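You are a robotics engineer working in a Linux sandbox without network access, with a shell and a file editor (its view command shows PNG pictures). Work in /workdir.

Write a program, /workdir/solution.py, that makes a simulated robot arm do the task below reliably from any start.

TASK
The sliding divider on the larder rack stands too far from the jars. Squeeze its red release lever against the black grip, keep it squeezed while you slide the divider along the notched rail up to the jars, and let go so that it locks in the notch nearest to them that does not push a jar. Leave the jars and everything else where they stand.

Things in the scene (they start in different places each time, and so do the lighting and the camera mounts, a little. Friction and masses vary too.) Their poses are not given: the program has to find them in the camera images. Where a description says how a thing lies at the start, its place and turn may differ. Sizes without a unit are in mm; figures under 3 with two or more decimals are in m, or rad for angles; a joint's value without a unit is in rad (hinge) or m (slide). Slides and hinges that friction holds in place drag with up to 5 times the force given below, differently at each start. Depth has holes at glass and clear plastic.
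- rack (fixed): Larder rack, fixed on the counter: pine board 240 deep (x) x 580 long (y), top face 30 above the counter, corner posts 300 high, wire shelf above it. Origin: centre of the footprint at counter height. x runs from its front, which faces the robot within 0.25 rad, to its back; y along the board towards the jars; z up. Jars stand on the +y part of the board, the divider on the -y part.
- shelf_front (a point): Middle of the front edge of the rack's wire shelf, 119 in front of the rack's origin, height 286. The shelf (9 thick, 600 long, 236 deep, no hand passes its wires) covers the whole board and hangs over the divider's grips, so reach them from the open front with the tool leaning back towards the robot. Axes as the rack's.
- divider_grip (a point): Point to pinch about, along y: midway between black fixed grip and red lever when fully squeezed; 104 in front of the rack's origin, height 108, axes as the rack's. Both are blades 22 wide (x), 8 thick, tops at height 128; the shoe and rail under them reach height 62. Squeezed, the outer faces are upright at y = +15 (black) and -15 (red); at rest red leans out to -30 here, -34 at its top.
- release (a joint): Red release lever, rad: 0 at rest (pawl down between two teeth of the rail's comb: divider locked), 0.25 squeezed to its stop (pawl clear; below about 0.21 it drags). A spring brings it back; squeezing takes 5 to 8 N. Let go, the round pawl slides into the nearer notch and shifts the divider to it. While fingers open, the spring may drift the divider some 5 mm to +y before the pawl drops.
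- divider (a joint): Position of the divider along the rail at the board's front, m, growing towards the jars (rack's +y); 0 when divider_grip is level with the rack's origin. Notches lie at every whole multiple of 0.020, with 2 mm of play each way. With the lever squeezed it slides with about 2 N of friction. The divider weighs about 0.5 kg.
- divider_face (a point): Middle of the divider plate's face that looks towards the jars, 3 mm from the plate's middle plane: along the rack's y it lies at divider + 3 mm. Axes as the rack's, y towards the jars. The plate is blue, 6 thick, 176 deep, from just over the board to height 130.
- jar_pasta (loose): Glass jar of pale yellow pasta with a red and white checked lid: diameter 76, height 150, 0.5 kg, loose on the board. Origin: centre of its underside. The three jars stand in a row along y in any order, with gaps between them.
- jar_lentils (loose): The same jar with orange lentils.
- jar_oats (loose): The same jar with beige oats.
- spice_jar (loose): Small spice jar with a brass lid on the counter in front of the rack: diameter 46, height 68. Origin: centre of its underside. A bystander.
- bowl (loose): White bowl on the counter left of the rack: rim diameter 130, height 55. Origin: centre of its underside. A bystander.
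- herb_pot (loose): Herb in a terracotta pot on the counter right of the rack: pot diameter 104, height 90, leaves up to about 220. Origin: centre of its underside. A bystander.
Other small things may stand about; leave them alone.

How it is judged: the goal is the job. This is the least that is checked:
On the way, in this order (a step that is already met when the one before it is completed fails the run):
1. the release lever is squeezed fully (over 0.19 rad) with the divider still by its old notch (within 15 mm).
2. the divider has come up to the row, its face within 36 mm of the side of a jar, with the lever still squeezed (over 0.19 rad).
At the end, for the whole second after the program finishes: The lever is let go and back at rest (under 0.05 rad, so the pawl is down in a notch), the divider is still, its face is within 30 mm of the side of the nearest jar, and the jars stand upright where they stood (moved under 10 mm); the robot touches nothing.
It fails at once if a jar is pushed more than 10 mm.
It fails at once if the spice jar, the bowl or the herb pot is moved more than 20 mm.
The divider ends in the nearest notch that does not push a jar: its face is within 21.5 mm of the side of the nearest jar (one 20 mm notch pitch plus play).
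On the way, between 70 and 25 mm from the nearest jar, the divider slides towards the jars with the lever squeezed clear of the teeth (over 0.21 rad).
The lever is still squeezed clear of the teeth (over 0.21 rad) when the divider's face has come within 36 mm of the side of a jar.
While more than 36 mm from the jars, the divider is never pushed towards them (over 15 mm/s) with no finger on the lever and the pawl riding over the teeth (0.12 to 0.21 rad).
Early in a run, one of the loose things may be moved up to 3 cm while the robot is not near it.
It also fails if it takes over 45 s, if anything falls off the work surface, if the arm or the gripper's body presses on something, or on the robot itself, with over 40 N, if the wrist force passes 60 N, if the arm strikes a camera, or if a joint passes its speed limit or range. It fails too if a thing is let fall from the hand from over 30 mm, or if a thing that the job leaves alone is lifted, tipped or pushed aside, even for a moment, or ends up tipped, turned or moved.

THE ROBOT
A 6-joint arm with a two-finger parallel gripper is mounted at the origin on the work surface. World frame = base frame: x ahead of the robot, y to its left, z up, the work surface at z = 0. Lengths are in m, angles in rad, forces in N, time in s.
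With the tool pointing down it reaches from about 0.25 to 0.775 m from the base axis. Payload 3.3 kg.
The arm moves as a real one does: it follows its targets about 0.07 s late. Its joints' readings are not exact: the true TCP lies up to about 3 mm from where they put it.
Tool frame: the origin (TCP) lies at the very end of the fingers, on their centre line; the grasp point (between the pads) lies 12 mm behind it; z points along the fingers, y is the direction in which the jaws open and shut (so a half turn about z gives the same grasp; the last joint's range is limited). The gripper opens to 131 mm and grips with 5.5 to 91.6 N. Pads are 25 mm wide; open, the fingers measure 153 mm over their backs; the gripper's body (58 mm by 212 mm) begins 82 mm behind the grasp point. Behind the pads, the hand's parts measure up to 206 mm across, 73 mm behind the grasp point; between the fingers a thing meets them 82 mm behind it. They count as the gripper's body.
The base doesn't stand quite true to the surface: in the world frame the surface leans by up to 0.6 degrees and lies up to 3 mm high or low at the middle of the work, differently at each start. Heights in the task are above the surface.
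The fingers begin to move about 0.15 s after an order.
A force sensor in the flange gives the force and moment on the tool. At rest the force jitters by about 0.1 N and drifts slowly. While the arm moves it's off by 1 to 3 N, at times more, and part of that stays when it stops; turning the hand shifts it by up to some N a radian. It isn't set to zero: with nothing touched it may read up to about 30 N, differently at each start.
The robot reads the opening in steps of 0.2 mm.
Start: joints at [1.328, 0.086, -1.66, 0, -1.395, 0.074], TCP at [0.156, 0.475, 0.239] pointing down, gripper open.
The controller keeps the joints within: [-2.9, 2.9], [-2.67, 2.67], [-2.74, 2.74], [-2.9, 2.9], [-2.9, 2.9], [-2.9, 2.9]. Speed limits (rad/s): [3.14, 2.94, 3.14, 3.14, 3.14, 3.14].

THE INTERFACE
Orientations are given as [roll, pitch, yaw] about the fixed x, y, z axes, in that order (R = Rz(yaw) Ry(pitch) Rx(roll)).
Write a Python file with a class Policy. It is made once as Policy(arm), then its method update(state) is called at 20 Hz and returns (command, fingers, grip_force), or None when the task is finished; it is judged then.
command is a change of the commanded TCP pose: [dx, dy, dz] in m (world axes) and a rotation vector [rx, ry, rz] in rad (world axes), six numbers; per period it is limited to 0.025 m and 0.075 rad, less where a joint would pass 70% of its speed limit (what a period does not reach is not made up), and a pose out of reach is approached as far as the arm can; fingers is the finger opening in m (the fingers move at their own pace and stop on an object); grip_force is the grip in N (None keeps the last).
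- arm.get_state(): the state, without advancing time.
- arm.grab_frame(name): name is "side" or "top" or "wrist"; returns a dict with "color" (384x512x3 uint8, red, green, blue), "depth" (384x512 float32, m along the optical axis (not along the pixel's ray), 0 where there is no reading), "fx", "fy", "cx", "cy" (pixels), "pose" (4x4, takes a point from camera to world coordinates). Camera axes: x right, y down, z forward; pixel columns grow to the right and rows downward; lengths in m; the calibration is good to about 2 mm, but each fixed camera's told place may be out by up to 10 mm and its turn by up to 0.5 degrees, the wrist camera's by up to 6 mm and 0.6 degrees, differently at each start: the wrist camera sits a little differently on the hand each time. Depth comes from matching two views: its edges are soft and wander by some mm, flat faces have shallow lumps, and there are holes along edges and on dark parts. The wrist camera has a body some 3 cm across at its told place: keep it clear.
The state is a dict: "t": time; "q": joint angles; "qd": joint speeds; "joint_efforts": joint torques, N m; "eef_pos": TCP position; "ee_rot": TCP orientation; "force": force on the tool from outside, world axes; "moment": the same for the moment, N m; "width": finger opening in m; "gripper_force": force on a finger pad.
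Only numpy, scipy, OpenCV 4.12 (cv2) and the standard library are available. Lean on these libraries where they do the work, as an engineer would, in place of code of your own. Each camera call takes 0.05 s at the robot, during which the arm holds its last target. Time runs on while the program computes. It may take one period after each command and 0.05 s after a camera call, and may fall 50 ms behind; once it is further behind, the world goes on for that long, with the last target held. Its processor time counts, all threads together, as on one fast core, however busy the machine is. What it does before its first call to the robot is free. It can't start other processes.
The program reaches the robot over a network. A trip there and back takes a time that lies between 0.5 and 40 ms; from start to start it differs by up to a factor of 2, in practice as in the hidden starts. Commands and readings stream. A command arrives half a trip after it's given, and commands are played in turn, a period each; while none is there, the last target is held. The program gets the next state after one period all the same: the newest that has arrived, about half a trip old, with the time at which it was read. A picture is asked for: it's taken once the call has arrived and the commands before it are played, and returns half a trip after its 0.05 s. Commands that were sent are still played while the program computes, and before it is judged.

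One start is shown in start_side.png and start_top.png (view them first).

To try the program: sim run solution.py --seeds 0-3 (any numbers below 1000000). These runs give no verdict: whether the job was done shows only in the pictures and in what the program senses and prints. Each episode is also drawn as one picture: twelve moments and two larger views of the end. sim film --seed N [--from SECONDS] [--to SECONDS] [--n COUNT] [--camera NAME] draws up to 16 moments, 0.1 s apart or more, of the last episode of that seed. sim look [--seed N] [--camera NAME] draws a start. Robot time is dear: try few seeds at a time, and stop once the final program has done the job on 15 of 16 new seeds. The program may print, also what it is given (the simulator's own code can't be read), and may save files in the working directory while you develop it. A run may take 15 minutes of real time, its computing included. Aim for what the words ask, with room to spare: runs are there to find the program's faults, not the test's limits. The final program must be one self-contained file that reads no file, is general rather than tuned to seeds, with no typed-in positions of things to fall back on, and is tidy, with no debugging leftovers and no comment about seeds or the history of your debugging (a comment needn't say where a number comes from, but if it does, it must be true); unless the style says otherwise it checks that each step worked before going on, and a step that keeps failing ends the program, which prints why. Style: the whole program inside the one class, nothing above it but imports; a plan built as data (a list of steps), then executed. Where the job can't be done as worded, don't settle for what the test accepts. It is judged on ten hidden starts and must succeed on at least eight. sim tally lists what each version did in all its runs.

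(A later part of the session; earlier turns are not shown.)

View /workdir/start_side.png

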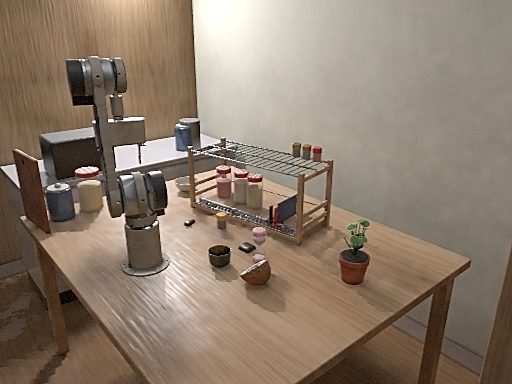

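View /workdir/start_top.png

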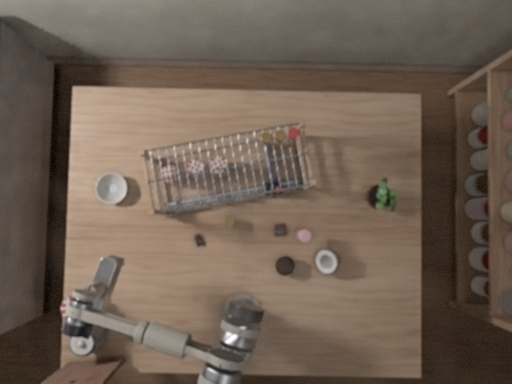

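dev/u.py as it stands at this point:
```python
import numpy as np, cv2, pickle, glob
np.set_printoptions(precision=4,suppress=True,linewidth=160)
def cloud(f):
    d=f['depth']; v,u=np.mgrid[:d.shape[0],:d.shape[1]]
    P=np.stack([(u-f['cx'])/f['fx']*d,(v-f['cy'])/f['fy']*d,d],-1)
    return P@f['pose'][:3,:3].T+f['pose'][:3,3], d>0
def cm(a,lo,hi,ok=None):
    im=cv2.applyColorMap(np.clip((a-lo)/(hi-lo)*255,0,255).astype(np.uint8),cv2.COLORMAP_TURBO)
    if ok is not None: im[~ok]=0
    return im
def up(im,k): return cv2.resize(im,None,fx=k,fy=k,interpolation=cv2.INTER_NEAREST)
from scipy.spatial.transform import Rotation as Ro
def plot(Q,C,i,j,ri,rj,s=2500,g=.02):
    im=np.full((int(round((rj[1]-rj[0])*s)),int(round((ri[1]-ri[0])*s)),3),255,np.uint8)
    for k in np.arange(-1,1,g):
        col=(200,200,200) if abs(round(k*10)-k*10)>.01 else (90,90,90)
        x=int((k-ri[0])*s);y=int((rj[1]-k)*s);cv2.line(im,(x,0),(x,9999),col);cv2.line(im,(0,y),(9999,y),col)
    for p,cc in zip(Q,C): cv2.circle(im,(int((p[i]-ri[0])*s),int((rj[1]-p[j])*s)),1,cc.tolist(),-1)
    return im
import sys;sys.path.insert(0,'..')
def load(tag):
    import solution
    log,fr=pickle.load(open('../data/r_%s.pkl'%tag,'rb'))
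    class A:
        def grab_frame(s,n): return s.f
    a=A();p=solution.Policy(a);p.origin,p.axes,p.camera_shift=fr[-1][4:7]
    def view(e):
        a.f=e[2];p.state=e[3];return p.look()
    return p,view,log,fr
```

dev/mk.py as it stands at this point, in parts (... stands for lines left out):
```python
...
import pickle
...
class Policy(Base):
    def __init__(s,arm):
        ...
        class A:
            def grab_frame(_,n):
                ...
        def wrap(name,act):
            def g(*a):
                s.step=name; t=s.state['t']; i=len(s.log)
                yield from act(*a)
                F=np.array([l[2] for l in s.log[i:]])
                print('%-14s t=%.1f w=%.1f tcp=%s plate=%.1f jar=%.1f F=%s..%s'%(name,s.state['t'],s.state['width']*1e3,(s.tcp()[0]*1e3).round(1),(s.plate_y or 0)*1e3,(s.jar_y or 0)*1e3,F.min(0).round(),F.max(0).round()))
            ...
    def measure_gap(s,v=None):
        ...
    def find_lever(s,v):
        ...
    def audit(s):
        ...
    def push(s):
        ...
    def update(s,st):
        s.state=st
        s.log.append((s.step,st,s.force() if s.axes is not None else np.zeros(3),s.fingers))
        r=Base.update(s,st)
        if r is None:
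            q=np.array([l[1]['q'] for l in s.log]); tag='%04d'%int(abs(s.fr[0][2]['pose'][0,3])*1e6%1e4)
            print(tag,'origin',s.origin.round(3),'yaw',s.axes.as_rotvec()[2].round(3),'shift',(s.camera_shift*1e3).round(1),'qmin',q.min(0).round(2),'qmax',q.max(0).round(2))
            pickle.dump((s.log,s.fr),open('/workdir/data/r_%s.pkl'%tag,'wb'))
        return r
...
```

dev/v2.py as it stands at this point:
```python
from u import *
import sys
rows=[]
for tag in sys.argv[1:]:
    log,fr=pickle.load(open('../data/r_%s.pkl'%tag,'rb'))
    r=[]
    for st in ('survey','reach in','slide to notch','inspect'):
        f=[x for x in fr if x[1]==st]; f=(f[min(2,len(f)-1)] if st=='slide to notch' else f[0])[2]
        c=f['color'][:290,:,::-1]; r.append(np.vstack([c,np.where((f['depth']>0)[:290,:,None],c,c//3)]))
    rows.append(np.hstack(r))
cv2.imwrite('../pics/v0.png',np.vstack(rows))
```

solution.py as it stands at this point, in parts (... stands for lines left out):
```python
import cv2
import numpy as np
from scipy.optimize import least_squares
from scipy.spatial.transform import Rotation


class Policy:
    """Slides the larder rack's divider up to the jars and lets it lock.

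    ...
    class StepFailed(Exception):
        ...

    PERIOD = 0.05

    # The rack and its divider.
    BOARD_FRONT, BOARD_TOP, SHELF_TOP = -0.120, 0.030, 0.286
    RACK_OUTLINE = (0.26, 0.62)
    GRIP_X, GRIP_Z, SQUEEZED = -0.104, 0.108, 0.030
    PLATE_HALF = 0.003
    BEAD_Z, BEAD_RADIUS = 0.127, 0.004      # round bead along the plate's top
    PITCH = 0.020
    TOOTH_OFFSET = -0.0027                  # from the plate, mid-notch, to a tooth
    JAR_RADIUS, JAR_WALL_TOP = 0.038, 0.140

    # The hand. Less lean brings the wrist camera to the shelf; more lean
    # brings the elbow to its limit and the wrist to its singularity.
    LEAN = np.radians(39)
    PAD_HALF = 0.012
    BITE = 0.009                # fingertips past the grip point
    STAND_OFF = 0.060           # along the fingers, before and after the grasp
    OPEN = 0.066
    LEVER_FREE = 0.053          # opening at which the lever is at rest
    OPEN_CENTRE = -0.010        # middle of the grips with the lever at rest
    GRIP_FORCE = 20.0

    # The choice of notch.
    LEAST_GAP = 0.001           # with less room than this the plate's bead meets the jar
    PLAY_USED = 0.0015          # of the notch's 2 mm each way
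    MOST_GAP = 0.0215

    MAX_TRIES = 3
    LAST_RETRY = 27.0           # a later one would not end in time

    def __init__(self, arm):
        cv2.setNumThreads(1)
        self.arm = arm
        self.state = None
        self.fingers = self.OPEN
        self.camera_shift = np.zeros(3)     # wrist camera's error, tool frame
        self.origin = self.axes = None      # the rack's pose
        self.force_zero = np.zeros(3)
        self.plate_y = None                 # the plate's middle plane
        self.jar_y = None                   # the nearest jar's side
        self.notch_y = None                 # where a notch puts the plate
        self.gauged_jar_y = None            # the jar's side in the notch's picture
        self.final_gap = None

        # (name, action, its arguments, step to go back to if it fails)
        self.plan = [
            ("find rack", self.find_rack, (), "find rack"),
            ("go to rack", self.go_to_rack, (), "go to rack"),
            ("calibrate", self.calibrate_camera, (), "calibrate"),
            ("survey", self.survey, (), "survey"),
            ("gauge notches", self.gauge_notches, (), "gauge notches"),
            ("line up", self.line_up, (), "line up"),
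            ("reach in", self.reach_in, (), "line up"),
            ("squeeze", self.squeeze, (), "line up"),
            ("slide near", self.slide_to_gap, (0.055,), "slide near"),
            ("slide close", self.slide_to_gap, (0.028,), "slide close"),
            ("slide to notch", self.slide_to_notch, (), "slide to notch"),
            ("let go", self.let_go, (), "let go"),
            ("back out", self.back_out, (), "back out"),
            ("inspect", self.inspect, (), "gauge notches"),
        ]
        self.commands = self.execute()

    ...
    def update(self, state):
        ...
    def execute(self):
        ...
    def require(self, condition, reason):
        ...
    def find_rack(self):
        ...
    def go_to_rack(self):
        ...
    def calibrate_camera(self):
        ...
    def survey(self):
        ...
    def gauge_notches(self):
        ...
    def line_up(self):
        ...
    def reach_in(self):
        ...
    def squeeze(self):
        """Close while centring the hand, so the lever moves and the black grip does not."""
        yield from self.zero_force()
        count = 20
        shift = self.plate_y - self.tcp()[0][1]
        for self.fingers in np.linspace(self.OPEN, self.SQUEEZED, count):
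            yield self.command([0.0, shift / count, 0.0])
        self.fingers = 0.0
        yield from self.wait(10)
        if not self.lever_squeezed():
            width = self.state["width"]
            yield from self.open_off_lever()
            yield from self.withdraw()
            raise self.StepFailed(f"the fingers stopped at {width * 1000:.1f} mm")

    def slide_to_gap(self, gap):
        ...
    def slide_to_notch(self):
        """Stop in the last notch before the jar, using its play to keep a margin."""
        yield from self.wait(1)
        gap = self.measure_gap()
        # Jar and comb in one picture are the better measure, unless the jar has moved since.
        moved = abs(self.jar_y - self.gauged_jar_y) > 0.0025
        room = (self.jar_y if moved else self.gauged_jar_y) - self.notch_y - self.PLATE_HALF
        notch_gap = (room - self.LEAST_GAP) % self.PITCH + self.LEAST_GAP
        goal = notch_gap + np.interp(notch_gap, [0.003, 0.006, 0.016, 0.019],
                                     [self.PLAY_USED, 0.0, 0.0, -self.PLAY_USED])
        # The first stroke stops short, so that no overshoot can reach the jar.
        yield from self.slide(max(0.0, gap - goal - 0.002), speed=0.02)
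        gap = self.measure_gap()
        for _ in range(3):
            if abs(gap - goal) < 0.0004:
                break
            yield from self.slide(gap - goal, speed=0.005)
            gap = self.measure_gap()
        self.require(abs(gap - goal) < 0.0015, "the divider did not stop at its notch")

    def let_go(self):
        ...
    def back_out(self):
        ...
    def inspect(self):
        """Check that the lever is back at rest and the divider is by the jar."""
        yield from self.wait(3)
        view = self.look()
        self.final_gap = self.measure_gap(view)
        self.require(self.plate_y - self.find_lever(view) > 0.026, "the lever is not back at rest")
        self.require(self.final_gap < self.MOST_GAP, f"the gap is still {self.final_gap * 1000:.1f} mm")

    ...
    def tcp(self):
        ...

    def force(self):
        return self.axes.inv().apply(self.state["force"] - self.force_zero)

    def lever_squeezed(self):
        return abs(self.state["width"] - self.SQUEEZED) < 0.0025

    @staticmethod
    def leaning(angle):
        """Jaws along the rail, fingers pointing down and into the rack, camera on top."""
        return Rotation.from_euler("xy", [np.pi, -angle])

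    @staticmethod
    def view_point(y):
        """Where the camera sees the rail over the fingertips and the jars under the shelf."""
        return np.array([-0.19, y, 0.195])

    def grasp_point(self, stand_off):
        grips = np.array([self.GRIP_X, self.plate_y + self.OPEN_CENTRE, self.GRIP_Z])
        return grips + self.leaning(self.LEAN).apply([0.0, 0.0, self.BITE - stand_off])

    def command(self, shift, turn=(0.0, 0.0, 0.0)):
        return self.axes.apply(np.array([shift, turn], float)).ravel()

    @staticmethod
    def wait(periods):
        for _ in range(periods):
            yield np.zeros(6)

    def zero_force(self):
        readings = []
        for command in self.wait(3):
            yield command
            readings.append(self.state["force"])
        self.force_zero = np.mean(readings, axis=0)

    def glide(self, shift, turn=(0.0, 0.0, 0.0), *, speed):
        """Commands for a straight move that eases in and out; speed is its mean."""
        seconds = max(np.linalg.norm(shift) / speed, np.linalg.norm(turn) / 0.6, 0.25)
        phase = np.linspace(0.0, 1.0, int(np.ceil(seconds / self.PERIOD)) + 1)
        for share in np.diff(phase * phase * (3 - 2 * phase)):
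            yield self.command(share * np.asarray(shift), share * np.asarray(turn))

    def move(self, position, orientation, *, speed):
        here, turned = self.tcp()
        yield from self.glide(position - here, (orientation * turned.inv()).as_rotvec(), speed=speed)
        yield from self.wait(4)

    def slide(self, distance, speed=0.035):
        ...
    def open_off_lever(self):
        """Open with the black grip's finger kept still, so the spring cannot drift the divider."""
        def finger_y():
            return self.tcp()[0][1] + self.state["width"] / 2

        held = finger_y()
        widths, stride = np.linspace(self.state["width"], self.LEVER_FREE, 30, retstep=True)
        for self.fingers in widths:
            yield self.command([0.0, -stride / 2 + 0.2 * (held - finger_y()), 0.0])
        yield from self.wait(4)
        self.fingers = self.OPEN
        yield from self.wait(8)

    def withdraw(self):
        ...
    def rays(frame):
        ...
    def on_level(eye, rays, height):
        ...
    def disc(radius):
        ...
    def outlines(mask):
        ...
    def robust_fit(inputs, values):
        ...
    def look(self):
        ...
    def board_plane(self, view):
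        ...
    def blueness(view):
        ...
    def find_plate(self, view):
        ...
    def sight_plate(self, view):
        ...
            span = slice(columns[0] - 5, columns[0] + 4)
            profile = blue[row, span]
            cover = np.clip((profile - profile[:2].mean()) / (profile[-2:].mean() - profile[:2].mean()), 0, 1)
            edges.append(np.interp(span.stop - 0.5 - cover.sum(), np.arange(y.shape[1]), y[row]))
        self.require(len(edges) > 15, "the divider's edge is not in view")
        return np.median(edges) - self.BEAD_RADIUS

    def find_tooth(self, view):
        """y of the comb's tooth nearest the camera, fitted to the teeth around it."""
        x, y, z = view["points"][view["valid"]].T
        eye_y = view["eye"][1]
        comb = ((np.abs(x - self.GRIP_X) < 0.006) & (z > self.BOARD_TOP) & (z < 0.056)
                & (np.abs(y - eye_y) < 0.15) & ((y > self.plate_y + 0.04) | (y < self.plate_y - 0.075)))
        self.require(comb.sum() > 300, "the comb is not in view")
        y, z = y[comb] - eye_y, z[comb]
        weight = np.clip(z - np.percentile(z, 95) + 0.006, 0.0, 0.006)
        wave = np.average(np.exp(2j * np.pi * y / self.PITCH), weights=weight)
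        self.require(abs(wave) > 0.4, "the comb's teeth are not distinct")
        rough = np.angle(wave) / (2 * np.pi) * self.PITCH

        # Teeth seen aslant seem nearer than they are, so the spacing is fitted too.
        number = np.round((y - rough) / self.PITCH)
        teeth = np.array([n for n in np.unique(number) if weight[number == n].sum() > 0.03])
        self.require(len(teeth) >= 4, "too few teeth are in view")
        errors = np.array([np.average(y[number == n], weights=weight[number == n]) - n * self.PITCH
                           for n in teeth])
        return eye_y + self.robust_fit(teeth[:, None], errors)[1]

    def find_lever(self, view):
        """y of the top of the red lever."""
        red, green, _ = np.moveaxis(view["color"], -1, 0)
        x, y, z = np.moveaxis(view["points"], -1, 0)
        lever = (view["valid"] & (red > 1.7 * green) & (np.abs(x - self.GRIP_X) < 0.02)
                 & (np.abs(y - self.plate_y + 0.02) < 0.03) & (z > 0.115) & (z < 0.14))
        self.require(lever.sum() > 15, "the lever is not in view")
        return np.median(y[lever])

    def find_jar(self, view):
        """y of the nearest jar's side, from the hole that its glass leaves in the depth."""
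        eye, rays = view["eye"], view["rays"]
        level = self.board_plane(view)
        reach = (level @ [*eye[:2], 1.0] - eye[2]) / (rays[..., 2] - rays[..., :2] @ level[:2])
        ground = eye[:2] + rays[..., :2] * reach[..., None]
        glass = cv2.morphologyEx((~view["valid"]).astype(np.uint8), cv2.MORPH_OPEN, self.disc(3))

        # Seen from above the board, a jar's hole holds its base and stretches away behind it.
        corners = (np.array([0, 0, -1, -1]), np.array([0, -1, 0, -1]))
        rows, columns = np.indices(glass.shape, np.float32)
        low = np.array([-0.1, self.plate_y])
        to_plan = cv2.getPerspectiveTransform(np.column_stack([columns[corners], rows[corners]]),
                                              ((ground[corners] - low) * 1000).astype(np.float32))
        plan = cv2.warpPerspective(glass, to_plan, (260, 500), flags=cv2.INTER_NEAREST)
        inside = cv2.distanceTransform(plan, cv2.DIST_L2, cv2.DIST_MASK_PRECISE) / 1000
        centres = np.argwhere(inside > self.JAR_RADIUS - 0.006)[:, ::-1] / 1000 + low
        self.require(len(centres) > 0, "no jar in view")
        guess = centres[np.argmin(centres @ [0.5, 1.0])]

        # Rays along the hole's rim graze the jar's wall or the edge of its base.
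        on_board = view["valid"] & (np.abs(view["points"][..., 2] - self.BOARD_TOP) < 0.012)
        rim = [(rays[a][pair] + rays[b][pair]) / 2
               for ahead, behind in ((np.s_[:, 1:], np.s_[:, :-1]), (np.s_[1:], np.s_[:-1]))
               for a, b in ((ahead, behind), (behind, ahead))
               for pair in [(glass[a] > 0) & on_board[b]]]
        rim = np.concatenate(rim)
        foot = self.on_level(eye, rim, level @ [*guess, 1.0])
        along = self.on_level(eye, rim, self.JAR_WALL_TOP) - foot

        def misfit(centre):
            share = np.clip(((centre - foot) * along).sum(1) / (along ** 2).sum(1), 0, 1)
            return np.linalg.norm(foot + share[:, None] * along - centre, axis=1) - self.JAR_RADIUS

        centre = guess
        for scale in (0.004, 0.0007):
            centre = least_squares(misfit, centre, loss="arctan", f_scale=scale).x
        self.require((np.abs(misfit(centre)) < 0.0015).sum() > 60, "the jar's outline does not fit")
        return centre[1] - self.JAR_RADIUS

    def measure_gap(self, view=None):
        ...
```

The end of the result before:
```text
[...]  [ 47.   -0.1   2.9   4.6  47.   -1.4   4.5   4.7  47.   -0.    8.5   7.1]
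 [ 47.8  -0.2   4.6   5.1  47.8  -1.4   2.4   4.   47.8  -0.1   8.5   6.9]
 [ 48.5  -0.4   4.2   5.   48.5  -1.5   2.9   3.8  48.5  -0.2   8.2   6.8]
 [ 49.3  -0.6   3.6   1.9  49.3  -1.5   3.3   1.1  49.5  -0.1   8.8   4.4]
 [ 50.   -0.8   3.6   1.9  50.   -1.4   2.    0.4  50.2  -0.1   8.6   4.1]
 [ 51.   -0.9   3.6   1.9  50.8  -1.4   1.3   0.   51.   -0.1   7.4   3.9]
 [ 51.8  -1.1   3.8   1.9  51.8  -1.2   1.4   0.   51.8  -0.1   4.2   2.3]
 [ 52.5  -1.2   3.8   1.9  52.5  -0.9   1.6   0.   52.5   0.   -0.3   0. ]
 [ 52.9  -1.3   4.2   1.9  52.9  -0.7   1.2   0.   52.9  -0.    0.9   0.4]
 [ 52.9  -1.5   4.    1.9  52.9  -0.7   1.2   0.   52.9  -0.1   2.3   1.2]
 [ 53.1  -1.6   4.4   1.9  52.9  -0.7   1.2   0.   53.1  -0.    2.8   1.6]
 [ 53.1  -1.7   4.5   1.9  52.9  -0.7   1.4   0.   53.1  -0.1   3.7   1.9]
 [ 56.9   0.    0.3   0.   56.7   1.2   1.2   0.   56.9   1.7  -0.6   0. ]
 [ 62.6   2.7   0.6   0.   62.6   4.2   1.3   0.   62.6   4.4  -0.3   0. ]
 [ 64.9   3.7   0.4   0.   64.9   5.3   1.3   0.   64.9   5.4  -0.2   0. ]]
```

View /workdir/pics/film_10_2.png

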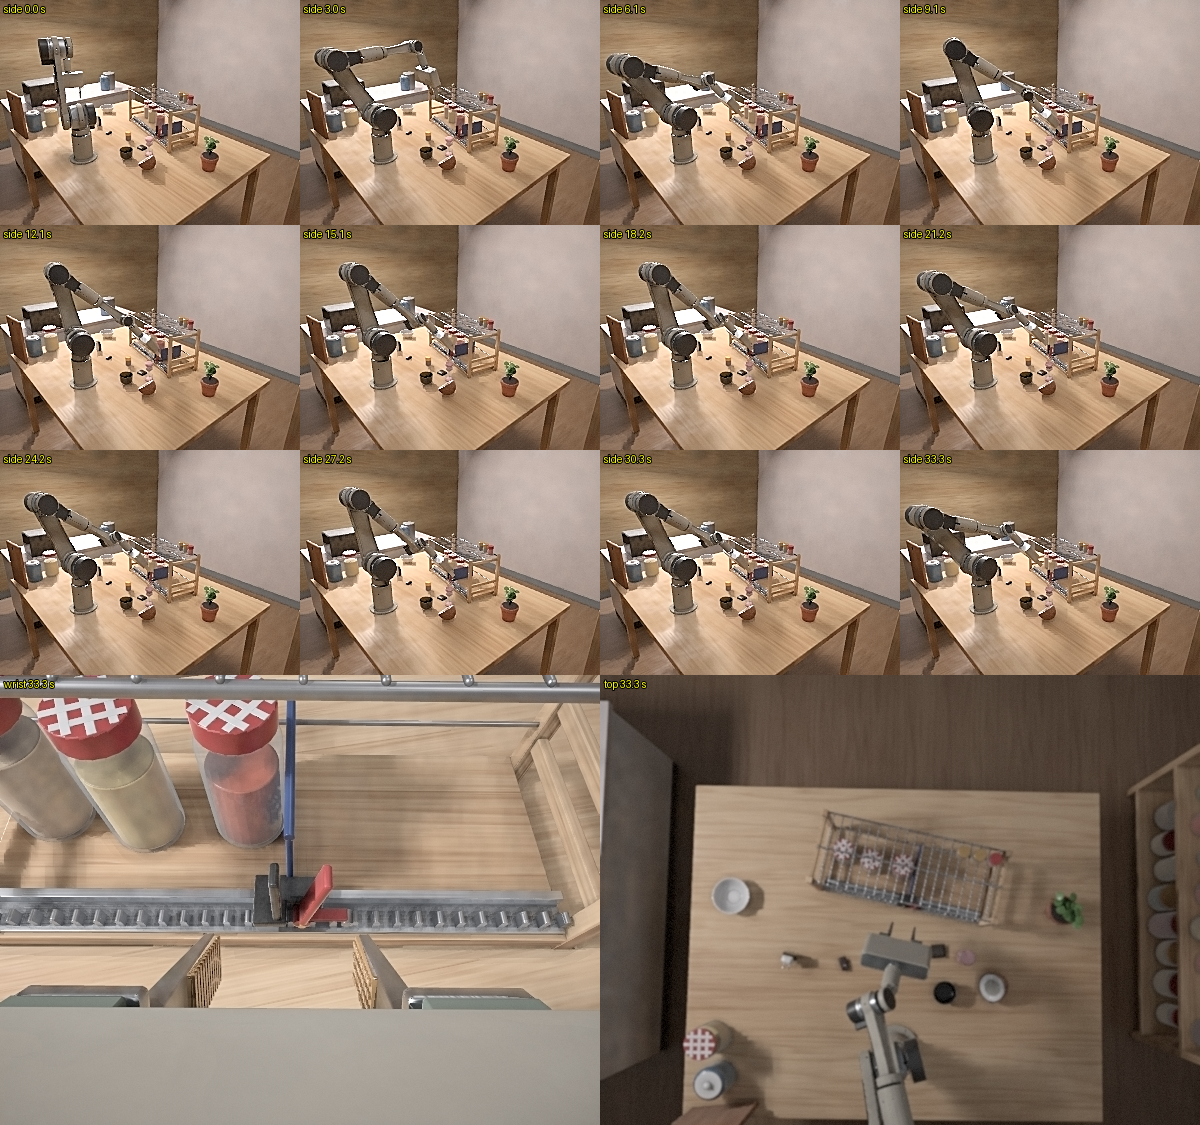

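```bash
cd /workdir; python3 - <<'E'
s=open('solution.py').read()
def rep(a,b):
    global s
    assert s.count(a)==1,(s.count(a),a); s=s.replace(a,b)
rep("TOOTH_OFFSET = -0.0027 ","TOOTH_OFFSET = -0.002  ")
rep('''    LEAST_GAP = 0.001           # with less room than this the plate's bead meets the jar
    PLAY_USED = 0.0015          # of the notch's 2 mm each way
''','''    LEAST_GAP = 0.0007          # a notch with less room than this counts as pushing the jar
    ROOMY_GAP = 0.008
''')
rep('''        notch_gap = (room - self.LEAST_GAP) % self.PITCH + self.LEAST_GAP
        goal = notch_gap + np.interp(notch_gap, [0.003, 0.006, 0.016, 0.019],
                                     [self.PLAY_USED, 0.0, 0.0, -self.PLAY_USED])
''','''        self.notch_gap = (room - self.LEAST_GAP) % self.PITCH + self.LEAST_GAP
        goal = self.notch_gap + np.interp(self.notch_gap, [0.002, 0.005, 0.017, 0.020],
                                          [0.0015, 0.0, 0.0, -0.0012])
''')
rep("        self.final_gap = None\n","        self.notch_gap = 0.0                # room at the middle of the chosen notch\n        self.final_gap = None\n")
rep('''        """Open with the black grip's finger kept still, so the spring cannot drift the divider."""
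''','''        """Open with the black grip's finger kept still, so the spring cannot drift the divider.

        Where there is room that finger eases off once the pawl is between the
        teeth, lest it push the divider to the far end of its play.
        """
''')
rep('''        for self.fingers in widths:
            yield self.command([0.0, -stride / 2 + 0.2 * (held - finger_y()), 0.0])
''','''        ease = 0.002 if self.notch_gap > self.ROOMY_GAP else 0.0
        targets = held + np.interp(widths, [0.041, 0.051], [0.0, ease])
        for width, target, advance in zip(widths, targets, np.gradient(targets)):
            self.fingers = width
            yield self.command([0.0, advance - stride / 2 + 0.2 * (target - finger_y()), 0.0])
''')
rep('''        for self.fingers in np.linspace(self.OPEN, self.SQUEEZED, count):
''','''        for width in np.linspace(self.OPEN, self.SQUEEZED, count):
            self.fingers = width
''')
open('solution.py','w').write(s)
m=open('dev/mk.py').read()
m=m.replace("            q=np.array","            s.step='end'; s.arm.grab_frame('top'); s.arm.grab_frame('side')\n            q=np.array").replace("                s.step=name;","                s.step=name\n                if name in ('find rack','squeeze'): s.arm.grab_frame('side')\n                pass;").replace("s.fr[0][2]","s.fr[1][2]")
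open('dev/mk.py','w').write(m)
E
python3 dev/mk.py audit; sim run dev/traced.py --seeds 4-9 > data/out.txt; grep -vE "find rack|go to rack|calibrate|back out|line up|drawn|^ *audit|printed" data/out.txt
```

```text
seed 4: ran (23.12 s)
  peaks (forces smoothed over 0.04 s; joint_speed as a share of its limit): {'wrist_N': 12.66, 'joint_speed': 0.36}
    survey         t=4.8 w=66.1 tcp=[-203.2  -58.   194.4] plate=-115.7 jar=-4.9 F=[-8.  1. -4.]..[-8.  1. -4.]
    gauge notches  t=6.0 w=66.1 tcp=[-189.9   -3.8  195.2] plate=-115.7 jar=-5.1 F=[-9.  1. -5.]..[-7.  3. -3.]
    reach in       t=9.8 w=66.1 tcp=[ -98.5 -128.4  100.4] plate=-118.6 jar=-5.1 F=[-8. -2. -5.]..[0. 3. 2.]
    squeeze        t=11.6 w=29.8 tcp=[ -97.1 -117.5  103.4] plate=-118.6 jar=-5.1 F=[-7. -6. -3.]..[ 3.  7. 11.]
       gap 55.50 plate-tcp 0.24 notchgap 8.34 jar-gauged -0.57
    slide near     t=13.5 w=29.6 tcp=[-97.  -64.4 103.2] plate=-64.2 jar=-5.7 F=[-7. -7.  2.]..[ 7.  1. 11.]
       gap 27.71 plate-tcp 0.29 notchgap 8.34 jar-gauged -0.59
    slide close    t=14.7 w=29.6 tcp=[-96.9 -36.7 103.1] plate=-36.4 jar=-5.7 F=[ 4. -7.  0.]..[ 9. -5.  5.]
       gap 27.71 plate-tcp 0.28 notchgap 8.34 jar-gauged -0.59
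       gap 10.61 plate-tcp 0.24 notchgap 8.34 jar-gauged -0.66
       gap 8.69 plate-tcp 0.10 notchgap 8.34 jar-gauged -0.59
    slide to notch t=16.9 w=29.6 tcp=[-96.9 -17.5 103. ] plate=-17.4 jar=-5.7 F=[ 4. -7.  1.]..[ 9. -6.  5.]
    let go         t=19.1 w=65.9 tcp=[-98.1 -26.8 101. ] plate=-17.4 jar=-5.7 F=[-4. -6. -5.]..[9. 7. 6.]
       gap 8.26 plate-tcp 9.84 notchgap 8.34 jar-gauged -0.33
       lever 27.2
    inspect        t=20.4 w=66.1 tcp=[-135.4  -26.5  148.6] plate=-16.7 jar=-5.4 F=[-0.  0. -1.]..[ 0.  0. -1.]
       AUDIT gap 7.81 off-notch 0.55
    Done: divider locked 8.3 mm from the nearest jar.
    8940 origin [0.614 0.045 0.001] yaw -0.207 shift [-1.5  0.   0. ] qmin [ 0.04 -0.71 -2.58 -1.03 -1.6   0.07] qmax [ 1.33  0.09 -1.47  0.   -0.25  1.44]
seed 5: ran (24.31 s, 0.05 s of it while the program computed)
  peaks (forces smoothed over 0.04 s; joint_speed as a share of its limit): {'wrist_N': 23.08, 'joint_speed': 0.44}
    survey         t=4.6 w=66.1 tcp=[-199.6  -59.3  198.2] plate=-156.5 jar=3.4 F=[ 2. -9. -1.]..[ 2. -9. -1.]
    gauge notches  t=5.8 w=66.1 tcp=[-189.5    4.6  196.8] plate=-156.5 jar=2.7 F=[ 1. -9. -3.]..[ 3. -7. -0.]
    reach in       t=10.1 w=66.1 tcp=[ -99.  -169.6  100.1] plate=-159.6 jar=2.7 F=[-1. -8. -1.]..[ 2. -0.  2.]
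    squeeze        t=11.9 w=29.8 tcp=[ -97.  -159.5  102.6] plate=-159.6 jar=2.7 F=[-6. -7. -0.]..[ 0.  8. 11.]
       gap 56.54 plate-tcp -0.32 notchgap 16.84 jar-gauged 0.78
    slide near     t=15.2 w=29.6 tcp=[-97.7 -55.7 103.7] plate=-56.0 jar=3.5 F=[ -4. -12. -15.]..[13.  1. 12.]
       gap 28.64 plate-tcp -0.77 notchgap 16.84 jar-gauged 0.74
    slide close    t=16.4 w=29.6 tcp=[-97.8 -27.4 103.8] plate=-28.2 jar=3.5 F=[ -3. -11. -15.]..[ 13. -10.   1.]
       gap 28.62 plate-tcp -0.76 notchgap 16.84 jar-gauged 0.73
       gap 18.42 plate-tcp -0.82 notchgap 16.84 jar-gauged 0.62
       gap 16.83 plate-tcp -0.86 notchgap 16.84 jar-gauged 0.47
    slide to notch t=18.1 w=29.6 tcp=[-97.9 -15.8 103.8] plate=-16.6 jar=3.2 F=[ -2. -12.  -1.]..[  9. -10.   4.]
    let go         t=20.3 w=65.9 tcp=[-98.8 -25.1 100.5] plate=-16.6 jar=3.2 F=[ -0. -10.  -3.]..[12.  0.  8.]
       gap 16.77 plate-tcp 8.94 notchgap 16.84 jar-gauged 0.42
       lever 26.6
    inspect        t=21.6 w=66.1 tcp=[-136.   -25.6  147.9] plate=-16.6 jar=3.2 F=[1. 0. 0.]..[1. 0. 0.]
       AUDIT gap 16.91 off-notch 0.33
    Done: divider locked 16.8 mm from the nearest jar.
    7052 origin [ 0.656  0.009 -0.003] yaw -0.114 shift [-4.  -1.4  0. ] qmin [-0.28 -0.6  -2.5  -0.91 -1.6  -0.51] qmax [ 1.33  0.09 -1.47  0.4  -0.17  1.1 ]
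seed 6: ran (25.16 s)
  peaks (forces smoothed over 0.04 s; joint_speed as a share of its limit): {'wrist_N': 10.64, 'joint_speed': 0.43}
    survey         t=4.5 w=66.1 tcp=[-187.9  -60.3  189. ] plate=-173.4 jar=11.0 F=[-1.  4.  4.]..[-1.  4.  4.]
    gauge notches  t=5.8 w=66.1 tcp=[-189.    10.3  196.9] plate=-173.4 jar=10.9 F=[-2.  3.  3.]..[-1.  6.  5.]
    reach in       t=10.3 w=66.1 tcp=[ -98.5 -186.4  100.5] plate=-177.3 jar=10.9 F=[-2. -2. -1.]..[1. 5. 4.]
    squeeze        t=12.1 w=29.6 tcp=[ -98.4 -177.3  100.9] plate=-177.3 jar=10.9 F=[-4. -6. -3.]..[2. 4. 5.]
       gap 54.75 plate-tcp 0.04 notchgap 17.33 jar-gauged -0.48
    slide near     t=16.1 w=29.6 tcp=[-98.  -47.4 101.2] plate=-47.3 jar=10.4 F=[-5. -7. -5.]..[6. 1. 4.]
       gap 27.41 plate-tcp 0.21 notchgap 17.33 jar-gauged -0.65
    slide close    t=17.3 w=29.6 tcp=[-97.9 -20.4 101.2] plate=-20.2 jar=10.3 F=[ 2. -7. -3.]..[ 6. -5. -1.]
       gap 27.41 plate-tcp 0.21 notchgap 17.33 jar-gauged -0.66
       gap 19.11 plate-tcp 0.20 notchgap 17.33 jar-gauged -0.86
       gap 17.45 plate-tcp 0.18 notchgap 17.33 jar-gauged -0.78
    slide to notch t=19.0 w=29.6 tcp=[-97.9 -10.5 101.2] plate=-10.3 jar=10.1 F=[ 2. -7. -2.]..[ 5. -6.  1.]
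    let go         t=21.1 w=65.9 tcp=[-98.3 -21.2 100.7] plate=-10.3 jar=10.1 F=[-0. -6. -6.]..[11.  4.  7.]
       gap 17.10 plate-tcp 11.82 notchgap 17.33 jar-gauged -0.22
       lever 28.3
    inspect        t=22.5 w=66.1 tcp=[-135.6  -21.2  148.3] plate=-9.4 jar=10.7 F=[ 0. -1. -1.]..[ 0. -1. -0.]
       AUDIT gap 16.76 off-notch 0.66
    Done: divider locked 17.1 mm from the nearest jar.
    7094 origin [ 0.631 -0.046  0.006] yaw -0.063 shift [ 0.6 -1.6  0. ] qmin [-0.59 -0.65 -2.5  -0.2  -1.6  -1.06] qmax [ 1.33  0.09 -1.47  0.73 -0.21  0.31]
seed 7: ran (23.01 s)
  peaks (forces smoothed over 0.04 s; joint_speed as a share of its limit): {'wrist_N': 12.38, 'joint_speed': 0.37}
    survey         t=4.6 w=66.1 tcp=[-189.5  -60.4  191.6] plate=-138.8 jar=-16.7 F=[ 1. -8.  1.]..[ 1. -8.  1.]
    gauge notches  t=5.7 w=66.1 tcp=[-190.2  -15.1  194.8] plate=-138.8 jar=-17.2 F=[  0. -10.   0.]..[ 1. -8.  2.]
    reach in       t=9.6 w=66.1 tcp=[ -98.4 -151.8  100.2] plate=-141.2 jar=-17.2 F=[-1. -9. -1.]..[1. 1. 2.]
    squeeze        t=11.4 w=29.8 tcp=[ -98.3 -141.2  100.7] plate=-141.2 jar=-17.2 F=[-1. -6. -7.]..[8. 8. 2.]
       gap 57.02 plate-tcp -0.14 notchgap 11.25 jar-gauged 0.62
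    slide near     t=13.6 w=29.6 tcp=[-98.1 -76.5 101.1] plate=-76.6 jar=-16.6 F=[-5. -9. -6.]..[7. 3. 8.]
       gap 27.86 plate-tcp -0.18 notchgap 11.25 jar-gauged 0.51
    slide close    t=14.8 w=29.8 tcp=[-98.1 -47.4 101.3] plate=-47.5 jar=-16.7 F=[-5. -9.  4.]..[ 1. -8.  8.]
       gap 27.84 plate-tcp -0.18 notchgap 11.25 jar-gauged 0.50
       gap 13.09 plate-tcp -0.10 notchgap 11.25 jar-gauged 0.21
       gap 11.35 plate-tcp -0.03 notchgap 11.25 jar-gauged 0.15
    slide to notch t=16.8 w=29.8 tcp=[-98.  -31.4 101.5] plate=-31.4 jar=-17.0 F=[-3. -9.  4.]..[ 0. -8.  7.]
    let go         t=19.0 w=65.9 tcp=[-98.  -39.3 102. ] plate=-31.4 jar=-17.0 F=[-2. -8. -6.]..[4. 0. 6.]
       gap 11.31 plate-tcp 8.40 notchgap 11.25 jar-gauged 0.27
       lever 28.1
    inspect        t=20.3 w=66.1 tcp=[-136.1  -39.6  148.6] plate=-31.2 jar=-16.9 F=[ 1.  0. -0.]..[ 1.  0. -0.]
       AUDIT gap 11.19 off-notch 0.34
    Done: divider locked 11.3 mm from the nearest jar.
    0598 origin [0.594 0.193 0.004] yaw -0.136 shift [0.6 1.8 0. ] qmin [ 0.38 -0.52 -2.58 -1.04 -1.6   0.07] qmax [ 1.33  0.09 -1.47  0.   -0.39  1.66]
seed 8: ran (21.97 s)
  peaks (forces smoothed over 0.04 s; joint_speed as a share of its limit): {'wrist_N': 11.98, 'joint_speed': 0.49}
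    survey         t=4.2 w=66.1 tcp=[-188.4  -60.1  193.1] plate=-152.6 jar=-32.5 F=[-2.  6.  2.]..[-2.  6.  2.]
    gauge notches  t=5.0 w=66.1 tcp=[-188.9  -33.4  198.2] plate=-152.6 jar=-32.4 F=[-2.  3.  1.]..[-1.  7.  3.]
    reach in       t=9.0 w=66.1 tcp=[ -98.7 -164.9  100.1] plate=-155.5 jar=-32.4 F=[-2. -1. -0.]..[1. 6. 2.]
    squeeze        t=10.7 w=29.6 tcp=[ -97.5 -154.8  101.8] plate=-155.5 jar=-32.4 F=[-1. -6. -1.]..[2. 2. 9.]
       gap 57.35 plate-tcp -0.56 notchgap 19.98 jar-gauged 0.79
    slide near     t=12.9 w=29.6 tcp=[-97.8 -91.4 101.9] plate=-92.0 jar=-31.6 F=[-1. -4.  4.]..[3. 1. 9.]
       gap 28.15 plate-tcp -0.63 notchgap 19.98 jar-gauged 0.61
    slide close    t=14.1 w=29.6 tcp=[-98.  -62.3 101.9] plate=-62.9 jar=-31.8 F=[-4. -4.  5.]..[ 0. -2.  9.]
       gap 28.14 plate-tcp -0.62 notchgap 19.98 jar-gauged 0.61
       gap 20.92 plate-tcp -0.69 notchgap 19.98 jar-gauged 0.61
       gap 19.11 plate-tcp -0.72 notchgap 19.98 jar-gauged 0.65
    slide to notch t=15.8 w=29.6 tcp=[-98.1 -53.1 101.9] plate=-53.9 jar=-31.7 F=[-5. -4.  4.]..[ 1. -3.  9.]
    let go         t=17.9 w=65.9 tcp=[-98.5 -62.5 101.3] plate=-53.9 jar=-31.7 F=[-1. -4. -6.]..[11.  3.  5.]
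       gap 18.02 plate-tcp 9.72 notchgap 19.98 jar-gauged 0.47
       lever 27.4
    inspect        t=19.3 w=66.1 tcp=[-136.2  -62.7  148.6] plate=-52.9 jar=-31.9 F=[-0. -1. -1.]..[ 0. -1. -0.]
       AUDIT gap 17.65 off-notch 2.21
    Done: divider locked 18.0 mm from the nearest jar.
    5925 origin [0.585 0.031 0.002] yaw 0.133 shift [1.1 2.2 0. ] qmin [-0.54 -0.78 -2.52 -0.07 -1.6  -1.23] qmax [ 1.33  0.09 -1.47  0.81 -0.34  0.18]
seed 9: ran (35.01 s)
  peaks (forces smoothed over 0.04 s; joint_speed as a share of its limit): {'wrist_N': 12.14, 'joint_speed': 0.45}
    survey         t=4.2 w=66.1 tcp=[-180.5  -59.7  193.8] plate=-138.7 jar=-5.2 F=[-6. -3. -6.]..[-6. -3. -6.]
    gauge notches  t=5.3 w=66.1 tcp=[-188.8   -6.1  197.7] plate=-138.7 jar=-5.4 F=[-7. -5. -6.]..[-6. -2. -4.]
    reach in       t=9.4 w=66.1 tcp=[ -98.9 -150.2  100. ] plate=-141.0 jar=-5.4 F=[-7. -3. -5.]..[1. 1. 1.]
    squeeze        t=11.2 w=29.8 tcp=[ -97.6 -139.8  101.7] plate=-141.0 jar=-5.4 F=[-0. -5. -1.]..[3. 5. 9.]
       gap 56.91 plate-tcp -0.14 notchgap 10.84 jar-gauged 0.11
    slide near     t=13.7 w=29.6 tcp=[-97.7 -65.1 101.6] plate=-65.2 jar=-5.3 F=[ 0. -6.  1.]..[5. 4. 9.]
       gap 28.88 plate-tcp -0.58 notchgap 10.84 jar-gauged 0.79
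    slide close    t=14.9 w=29.6 tcp=[-97.7 -35.9 101.6] plate=-36.5 jar=-4.6 F=[-0. -6.  1.]..[ 6. -4.  6.]
       gap 28.88 plate-tcp -0.59 notchgap 10.84 jar-gauged 0.79
       gap 12.66 plate-tcp -0.87 notchgap 10.84 jar-gauged 0.35
       gap 10.84 plate-tcp -0.80 notchgap 10.84 jar-gauged 0.31
    slide to notch t=17.0 w=29.6 tcp=[-97.8 -18.1 101.5] plate=-18.9 jar=-5.1 F=[ 1. -5.  3.]..[ 5. -4.  7.]
    let go         t=19.1 w=65.9 tcp=[-98.6 -27.9 100.6] plate=-18.9 jar=-5.1 F=[-0. -5. -5.]..[12.  5.  8.]
       gap 10.75 plate-tcp 9.17 notchgap 10.84 jar-gauged 0.42
       lever 25.6
    Step 'inspect' failed: the lever is not back at rest
    gauge notches  t=21.8 w=66.1 tcp=[-190.2   -5.3  194.7] plate=-18.7 jar=-5.4 F=[-1. -1. -2.]..[ 2.  1. -0.]
    reach in       t=25.2 w=66.1 tcp=[-98.4 -28.8 100.4] plate=-18.3 jar=-5.4 F=[-1. -1. -1.]..[1. 1. 1.]
    squeeze        t=26.9 w=29.6 tcp=[-96.9 -17.7 102.5] plate=-18.3 jar=-5.4 F=[-1. -6. -1.]..[1. 5. 6.]
       gap 10.42 plate-tcp -0.73 notchgap 10.60 jar-gauged 0.39
    slide near     t=27.5 w=29.6 tcp=[-96.9 -17.7 102.5] plate=-18.4 jar=-5.0 F=[0. 2. 5.]..[0. 2. 6.]
       gap 10.44 plate-tcp -0.76 notchgap 10.60 jar-gauged 0.38
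    slide close    t=28.1 w=29.6 tcp=[-96.9 -17.7 102.5] plate=-18.4 jar=-5.0 F=[-0.  2.  5.]..[0. 2. 6.]
       gap 10.42 plate-tcp -0.74 notchgap 10.60 jar-gauged 0.38
       gap 10.43 plate-tcp -0.73 notchgap 10.60 jar-gauged 0.39
    slide to notch t=28.8 w=29.6 tcp=[-96.9 -17.7 102.5] plate=-18.4 jar=-5.0 F=[0. 2. 5.]..[0. 3. 6.]
    let go         t=31.0 w=65.9 tcp=[-98.1 -27.4 101.2] plate=-18.4 jar=-5.0 F=[ 0. -5. -3.]..[10.  2.  8.]
       gap 10.50 plate-tcp 8.81 notchgap 10.60 jar-gauged 0.32
       lever 26.8
    inspect        t=32.3 w=66.1 tcp=[-135.8  -27.4  148.4] plate=-18.5 jar=-5.1 F=[ 2. -0. -1.]..[ 2. -0. -1.]
       AUDIT gap 10.13 off-notch 0.71
    Done: divider locked 10.5 mm from the nearest jar.
    3858 origin [0.587 0.048 0.002] yaw 0.133 shift [ 0.  -2.4  0. ] qmin [-0.44 -0.82 -2.56 -0.07 -1.6  -1.12] qmax [ 1.33  0.09 -1.47  0.76 -0.25  0.18]
6 run
```

```bash
cd /workdir; python3 - <<'E'
s=open('solution.py').read()
i=s.index("    def find_lever");j=s.index("    def find_jar")
s=s[:i]+'''    def find_lever(self, view):
        """y of the outer edge of the red lever's top."""
        red, green, _ = np.moveaxis(view["color"], -1, 0)
        x, y = np.moveaxis(self.on_level(view["eye"], view["rays"], self.LEVER_TOP), -1, 0)
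        lever = ((red > 1.6 * green) & (np.abs(x - self.GRIP_X) < 0.007)
                 & (np.abs(y - self.plate_y + 0.022) < 0.02))
        rows = lever.sum(axis=1) >= 4
        self.require(rows.sum() >= 5, "the lever is not in view")
        return np.median(np.where(lever, y, np.inf)[rows].min(axis=1))

'''+s[j:]
s=s.replace("    PLATE_HALF = 0.003\n","    LEVER_TOP, LEVER_AT_REST = 0.125, -0.034\n    PLATE_HALF = 0.003\n")
s=s.replace('''self.require(self.plate_y - self.find_lever(view) > 0.026, "the lever is not back at rest")''','''self.require(self.find_lever(view) - self.plate_y < self.LEVER_AT_REST + 0.003,
                     "the lever is not back at rest")''')
open('solution.py','w').write(s)
E
cd dev; cat > l.py <<'E'
from u import *
rows=[]
for fn in sorted(glob.glob('../data/r_*')):
    tag=fn[-8:-4];p,view,log,fr=load(tag);o=[]
    for e in [x for x in fr if x[0]=='wrist' and x[1] in('line up','inspect')]:
        v=view(e);p.plate_y=p.sight_plate(v);o.append('%s %.1f'%(e[1][0],(p.find_lever(v)-p.plate_y)*1e3))
    b=p.blueness(v);r=v['color'][...,0]/(v['color'][...,1]+1);x,y=np.moveaxis(p.on_level(v['eye'],v['rays'],.127),-1,0)
    m=(abs(y-p.plate_y)<.0035)&(abs(x)<.04);m2=(abs(y-p.plate_y+.03)<.003)&(abs(x+.104)<.007);m3=(abs(y-p.plate_y+.04)<.01)&(abs(x)<.04)
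    print(tag,*o,'blue',np.percentile(b[m],[20,50,80]).round(2),'wood',np.median(b[m3]).round(2),'red',np.percentile(r[m2],[20,50]).round(2),'wood',np.median(r[m3]).round(2))
    t=[x[2]['color'][...,::-1] for x in fr if x[0]=='top'];s=[x[2]['color'][...,::-1] for x in fr if x[0]=='side']
    if len(t)>1: rows.append(np.hstack([t[0][90:300,70:430],t[1][90:300,70:430],cv2.absdiff(t[0],t[1])[90:300,70:430]*3,s[1][110:320,130:400],cv2.absdiff(s[0],s[1])[110:320,130:400]*2,cv2.absdiff(s[1],s[-1])[110:320,130:400]*2]))
cv2.imwrite('../pics/v0.png',np.vstack(rows))
E
python3 l.py
```

View /workdir/pics/v0.png

```text
0598 l -17.8 l -17.8 i -32.7 blue [0.19 0.24 0.25] wood -0.16 red [1.95 1.99] wood 1.15
1076 l -19.3 l -19.0 i -32.3 blue [0.17 0.23 0.25] wood -0.16 red [1.71 1.86] wood 1.16
2137 l -19.0 l -18.7 i -32.3 blue [0.06 0.09 0.13] wood -0.1 red [1.7  1.76] wood 1.11
3858 l -31.8 l -31.8 i -31.4 l -31.5 l -31.3 i -31.6 blue [0.03 0.08 0.13] wood -0.16 red [1.45 1.69] wood 1.18
5834 l -32.4 l -32.4 i -32.5 blue [0.17 0.2  0.23] wood -0.16 red [1.74 1.84] wood 1.16
5925 l -32.2 l -31.9 i -32.0 blue [0.15 0.21 0.23] wood -0.16 red [1.79 1.92] wood 1.17
7052 l -32.1 l -31.8 i -31.9 blue [0.12 0.19 0.23] wood -0.15 red [1.59 1.86] wood 1.14
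7094 l -19.5 l -19.0 i -32.8 blue [0.17 0.22 0.23] wood -0.16 red [1.95 2.  ] wood 1.18
7450 l -32.4 i -33.0 blue [0.2  0.23 0.25] wood -0.15 red [1.92 1.97] wood 1.17
8940 l -32.3 l -32.2 i -32.3 blue [0.16 0.21 0.24] wood -0.15 red [1.85 1.89] wood 1.16
```

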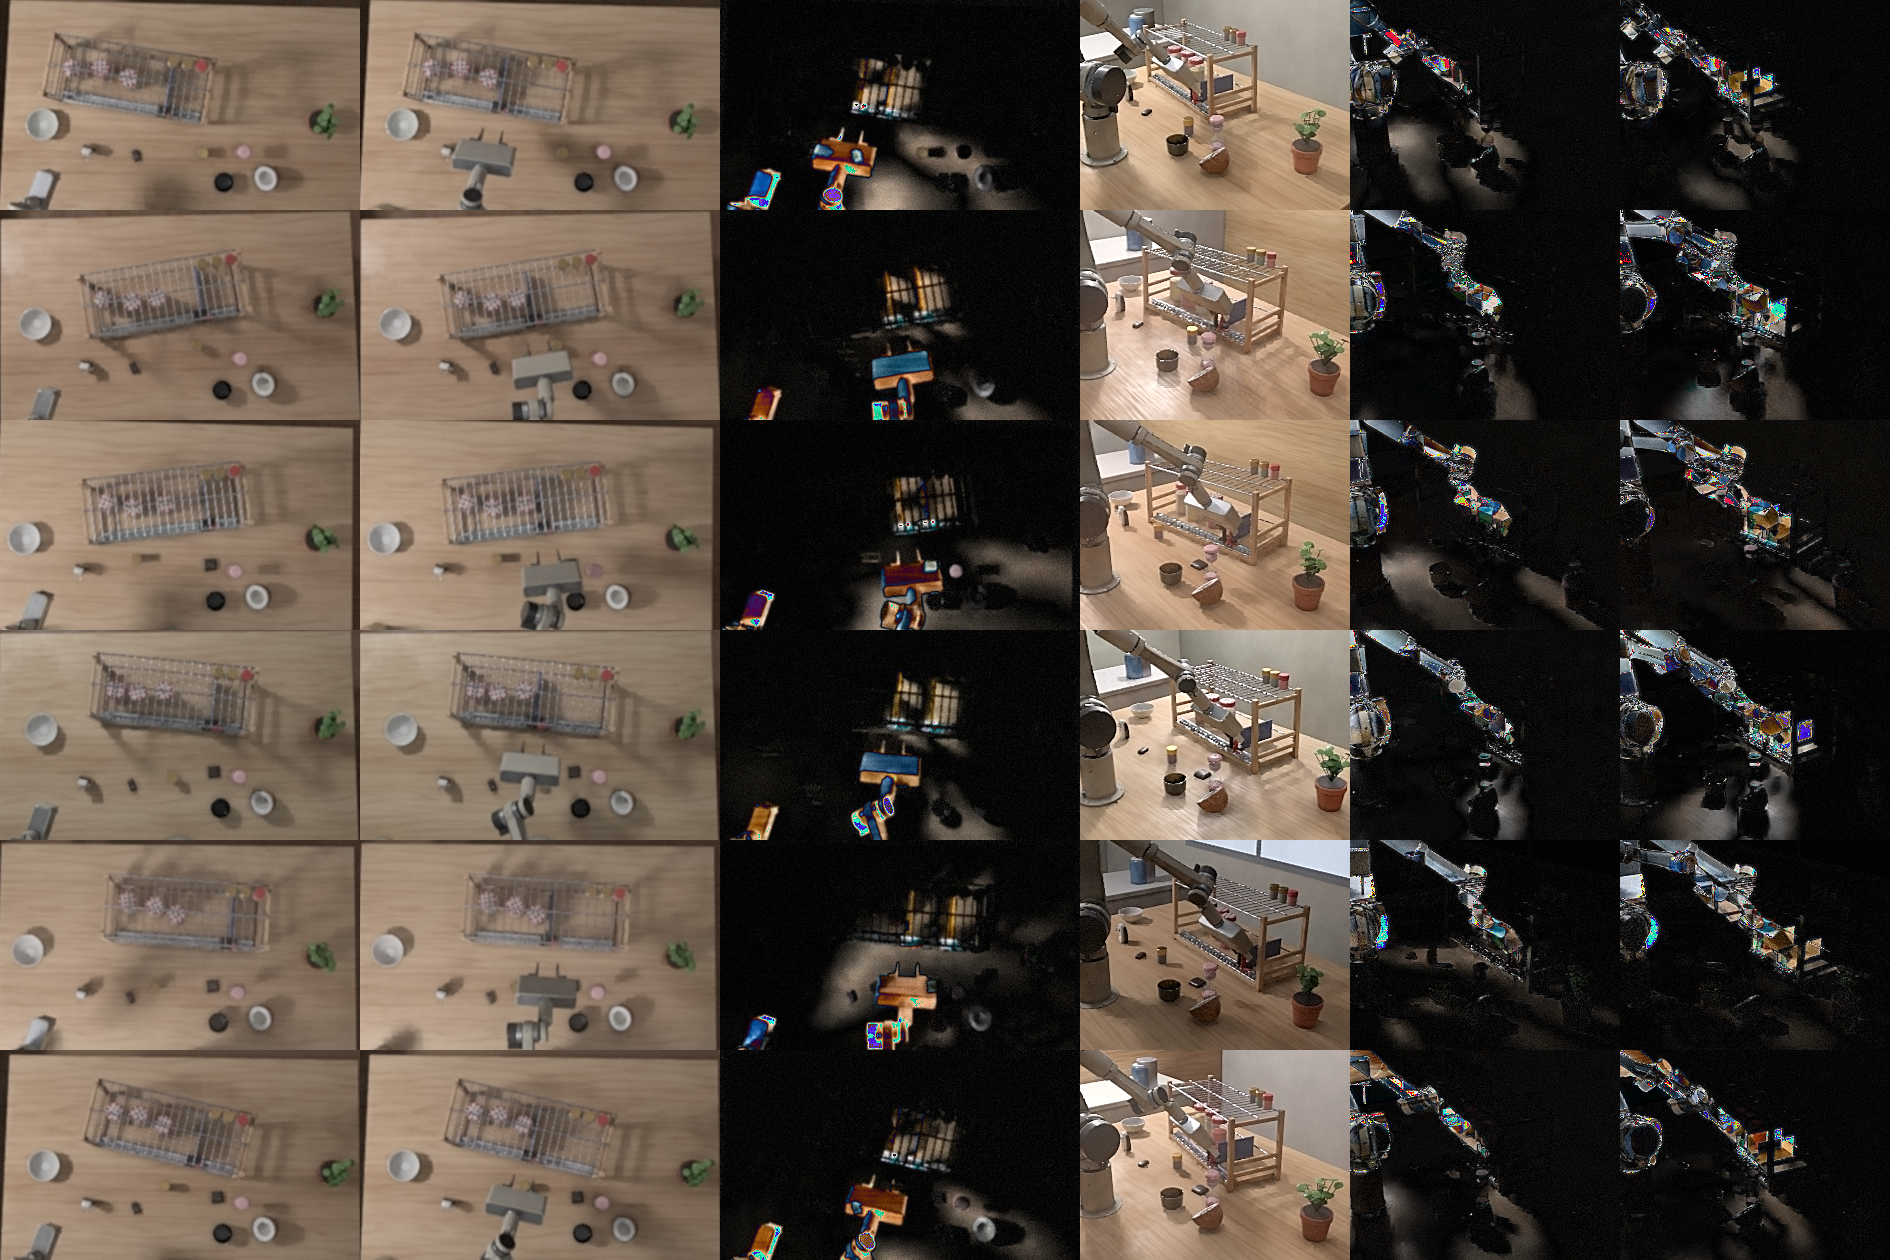

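```bash
cd /workdir; cp solution.py dev/old.py; python3 - <<'E'
s=open('solution.py').read()
def rep(a,b):
    global s
    assert s.count(a)==1,(s.count(a),a); s=s.replace(a,b)
i=s.index("    @staticmethod\n    def blueness");j=s.index("    def find_tooth")
s=s[:i]+'''    @staticmethod
    def blueness(view):
        """How much bluer each pixel is than the wood that fills most of the view."""
        red, _, blue = np.moveaxis(view["color"], -1, 0)
        blueness = (blue - red) / (blue + red + 10.0)
        return blueness - np.median(blueness[:len(blueness) // 2])

    def find_plate(self, view):
        """Rough y of the blue plate's middle plane."""
        x, y, z = np.moveaxis(view["points"], -1, 0)
        plate = (view["valid"] & (self.blueness(view) > 0.12) & (np.abs(x) < 0.07)
                 & (np.abs(y) < 0.27) & (np.abs(z - self.BEAD_Z) < 0.012))
        self.require(plate.sum() > 40, "the divider is not in view")
        return np.median(y[plate])

    def sight_plate(self, view):
        """y of the plate's middle plane, from its bead's edge seen from nearly in that plane."""
        x, y = np.moveaxis(self.on_level(view["eye"], view["rays"], self.BEAD_Z), -1, 0)
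        near = (np.abs(y - view["eye"][1]) < 0.05) & (x > -0.06) & (x < 0.03)
        order = np.argsort(y[near])
        step = 0.0002
        across = view["eye"][1] + np.arange(-0.02, 0.045, step)
        profile = np.interp(across, y[near][order], median_filter(self.blueness(view)[near][order], 61))
        band = uniform_filter1d(profile, round(2 * self.BEAD_RADIUS / step))
        self.require(band.max() > 0.1, "the divider's top is not in view")
        fall = -gaussian_filter1d(profile, 0.0006 / step, order=1)
        fall[np.abs(across - across[band.argmax()] - self.BEAD_RADIUS) > 0.003] = 0.0
        weight = np.clip(fall - fall.max() / 2, 0.0, None)
        self.require(weight.sum() > 0, "the divider's top has no edge")
        return np.average(across, weights=weight) - self.BEAD_RADIUS

'''+s[j:]
rep("from scipy.optimize","from scipy.ndimage import gaussian_filter1d, median_filter, uniform_filter1d\nfrom scipy.optimize")
rep("red > 1.6 * green","red > 1.45 * green")
rep("self.LEVER_AT_REST + 0.003","self.LEVER_AT_REST + 0.004")
open('solution.py','w').write(s)
E
cd dev; cat > c.py <<'E'
from u import *
import old,time
for fn in sorted(glob.glob('../data/r_*')):
    tag=fn[-8:-4];p,view,log,fr=load(tag);o=[];q=old.Policy(None);L=[]
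    for e in [x for x in fr if x[0]=='wrist' and x[1] in('line up','reach in','slide near','slide to notch','inspect','audit')][:12]:
        v=view(e);p.plate_y=p.sight_plate(v);o.append((p.plate_y-q.sight_plate(v))*1e3)
        if e[1] in('line up','inspect'): L.append((p.find_lever(v)-p.plate_y)*1e3)
    v=view([x for x in fr if x[1]=='survey'][-1])
    print(tag,np.round(o,2),np.round(L,1),round((p.find_plate(v)-q.find_plate(v))*1e3,1))
E
python3 c.py
```

```text
0598 [-0.07 -0.05 -0.04  0.1   0.24  0.18  0.12  0.19  0.12] [-18.3 -18.4 -33.5] 0.0
1076 [-0.09 -0.06 -0.07  0.21  0.3   0.33  0.42  0.01  0.1   0.32] [-19.3 -18.9 -32.6] 0.2
2137 [-0.3  -0.33 -0.11 -0.07 -0.09 -0.13 -0.04 -0.23 -0.79 -0.7 ] [-18.7 -19.  -32.1] 0.3
3858 [ 0.48  0.52  0.35  0.3   0.18  0.41  0.33  0.23 -0.15  0.13  0.1   0.35] [-32.8 -32.8 -31.8 -32.  -31.7] 0.5
5834 [-0.1  -0.05 -0.04 -0.05 -0.04 -0.01  0.11 -0.03 -0.06 -0.09] [-32.8 -32.9 -32.5] 0.1
5925 [-0.1  -0.07 -0.08  0.03  0.08  0.06  0.11 -0.   -0.11] [-32.2 -32.3 -32.1] 0.3
7052 [-0.05 -0.05  0.06  0.09  0.07  0.06  0.06  0.03 -0.17] [-32.4 -32.4 -32.1] 0.2
7094 [-0.2  -0.2  -0.09 -0.04 -0.04 -0.02 -0.    0.05  0.01] [-19.4 -19.5 -33.3] 0.0
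7450 [-0.09 -0.09 -0.05  0.07  0.05 -0.01  0.13] [-32.5 -33.7] 0.0
8940 [-0.06 -0.02 -0.01  0.06  0.08  0.1   0.08  0.23  0.28] [-32.9 -32.7 -32.6] 0.0
```

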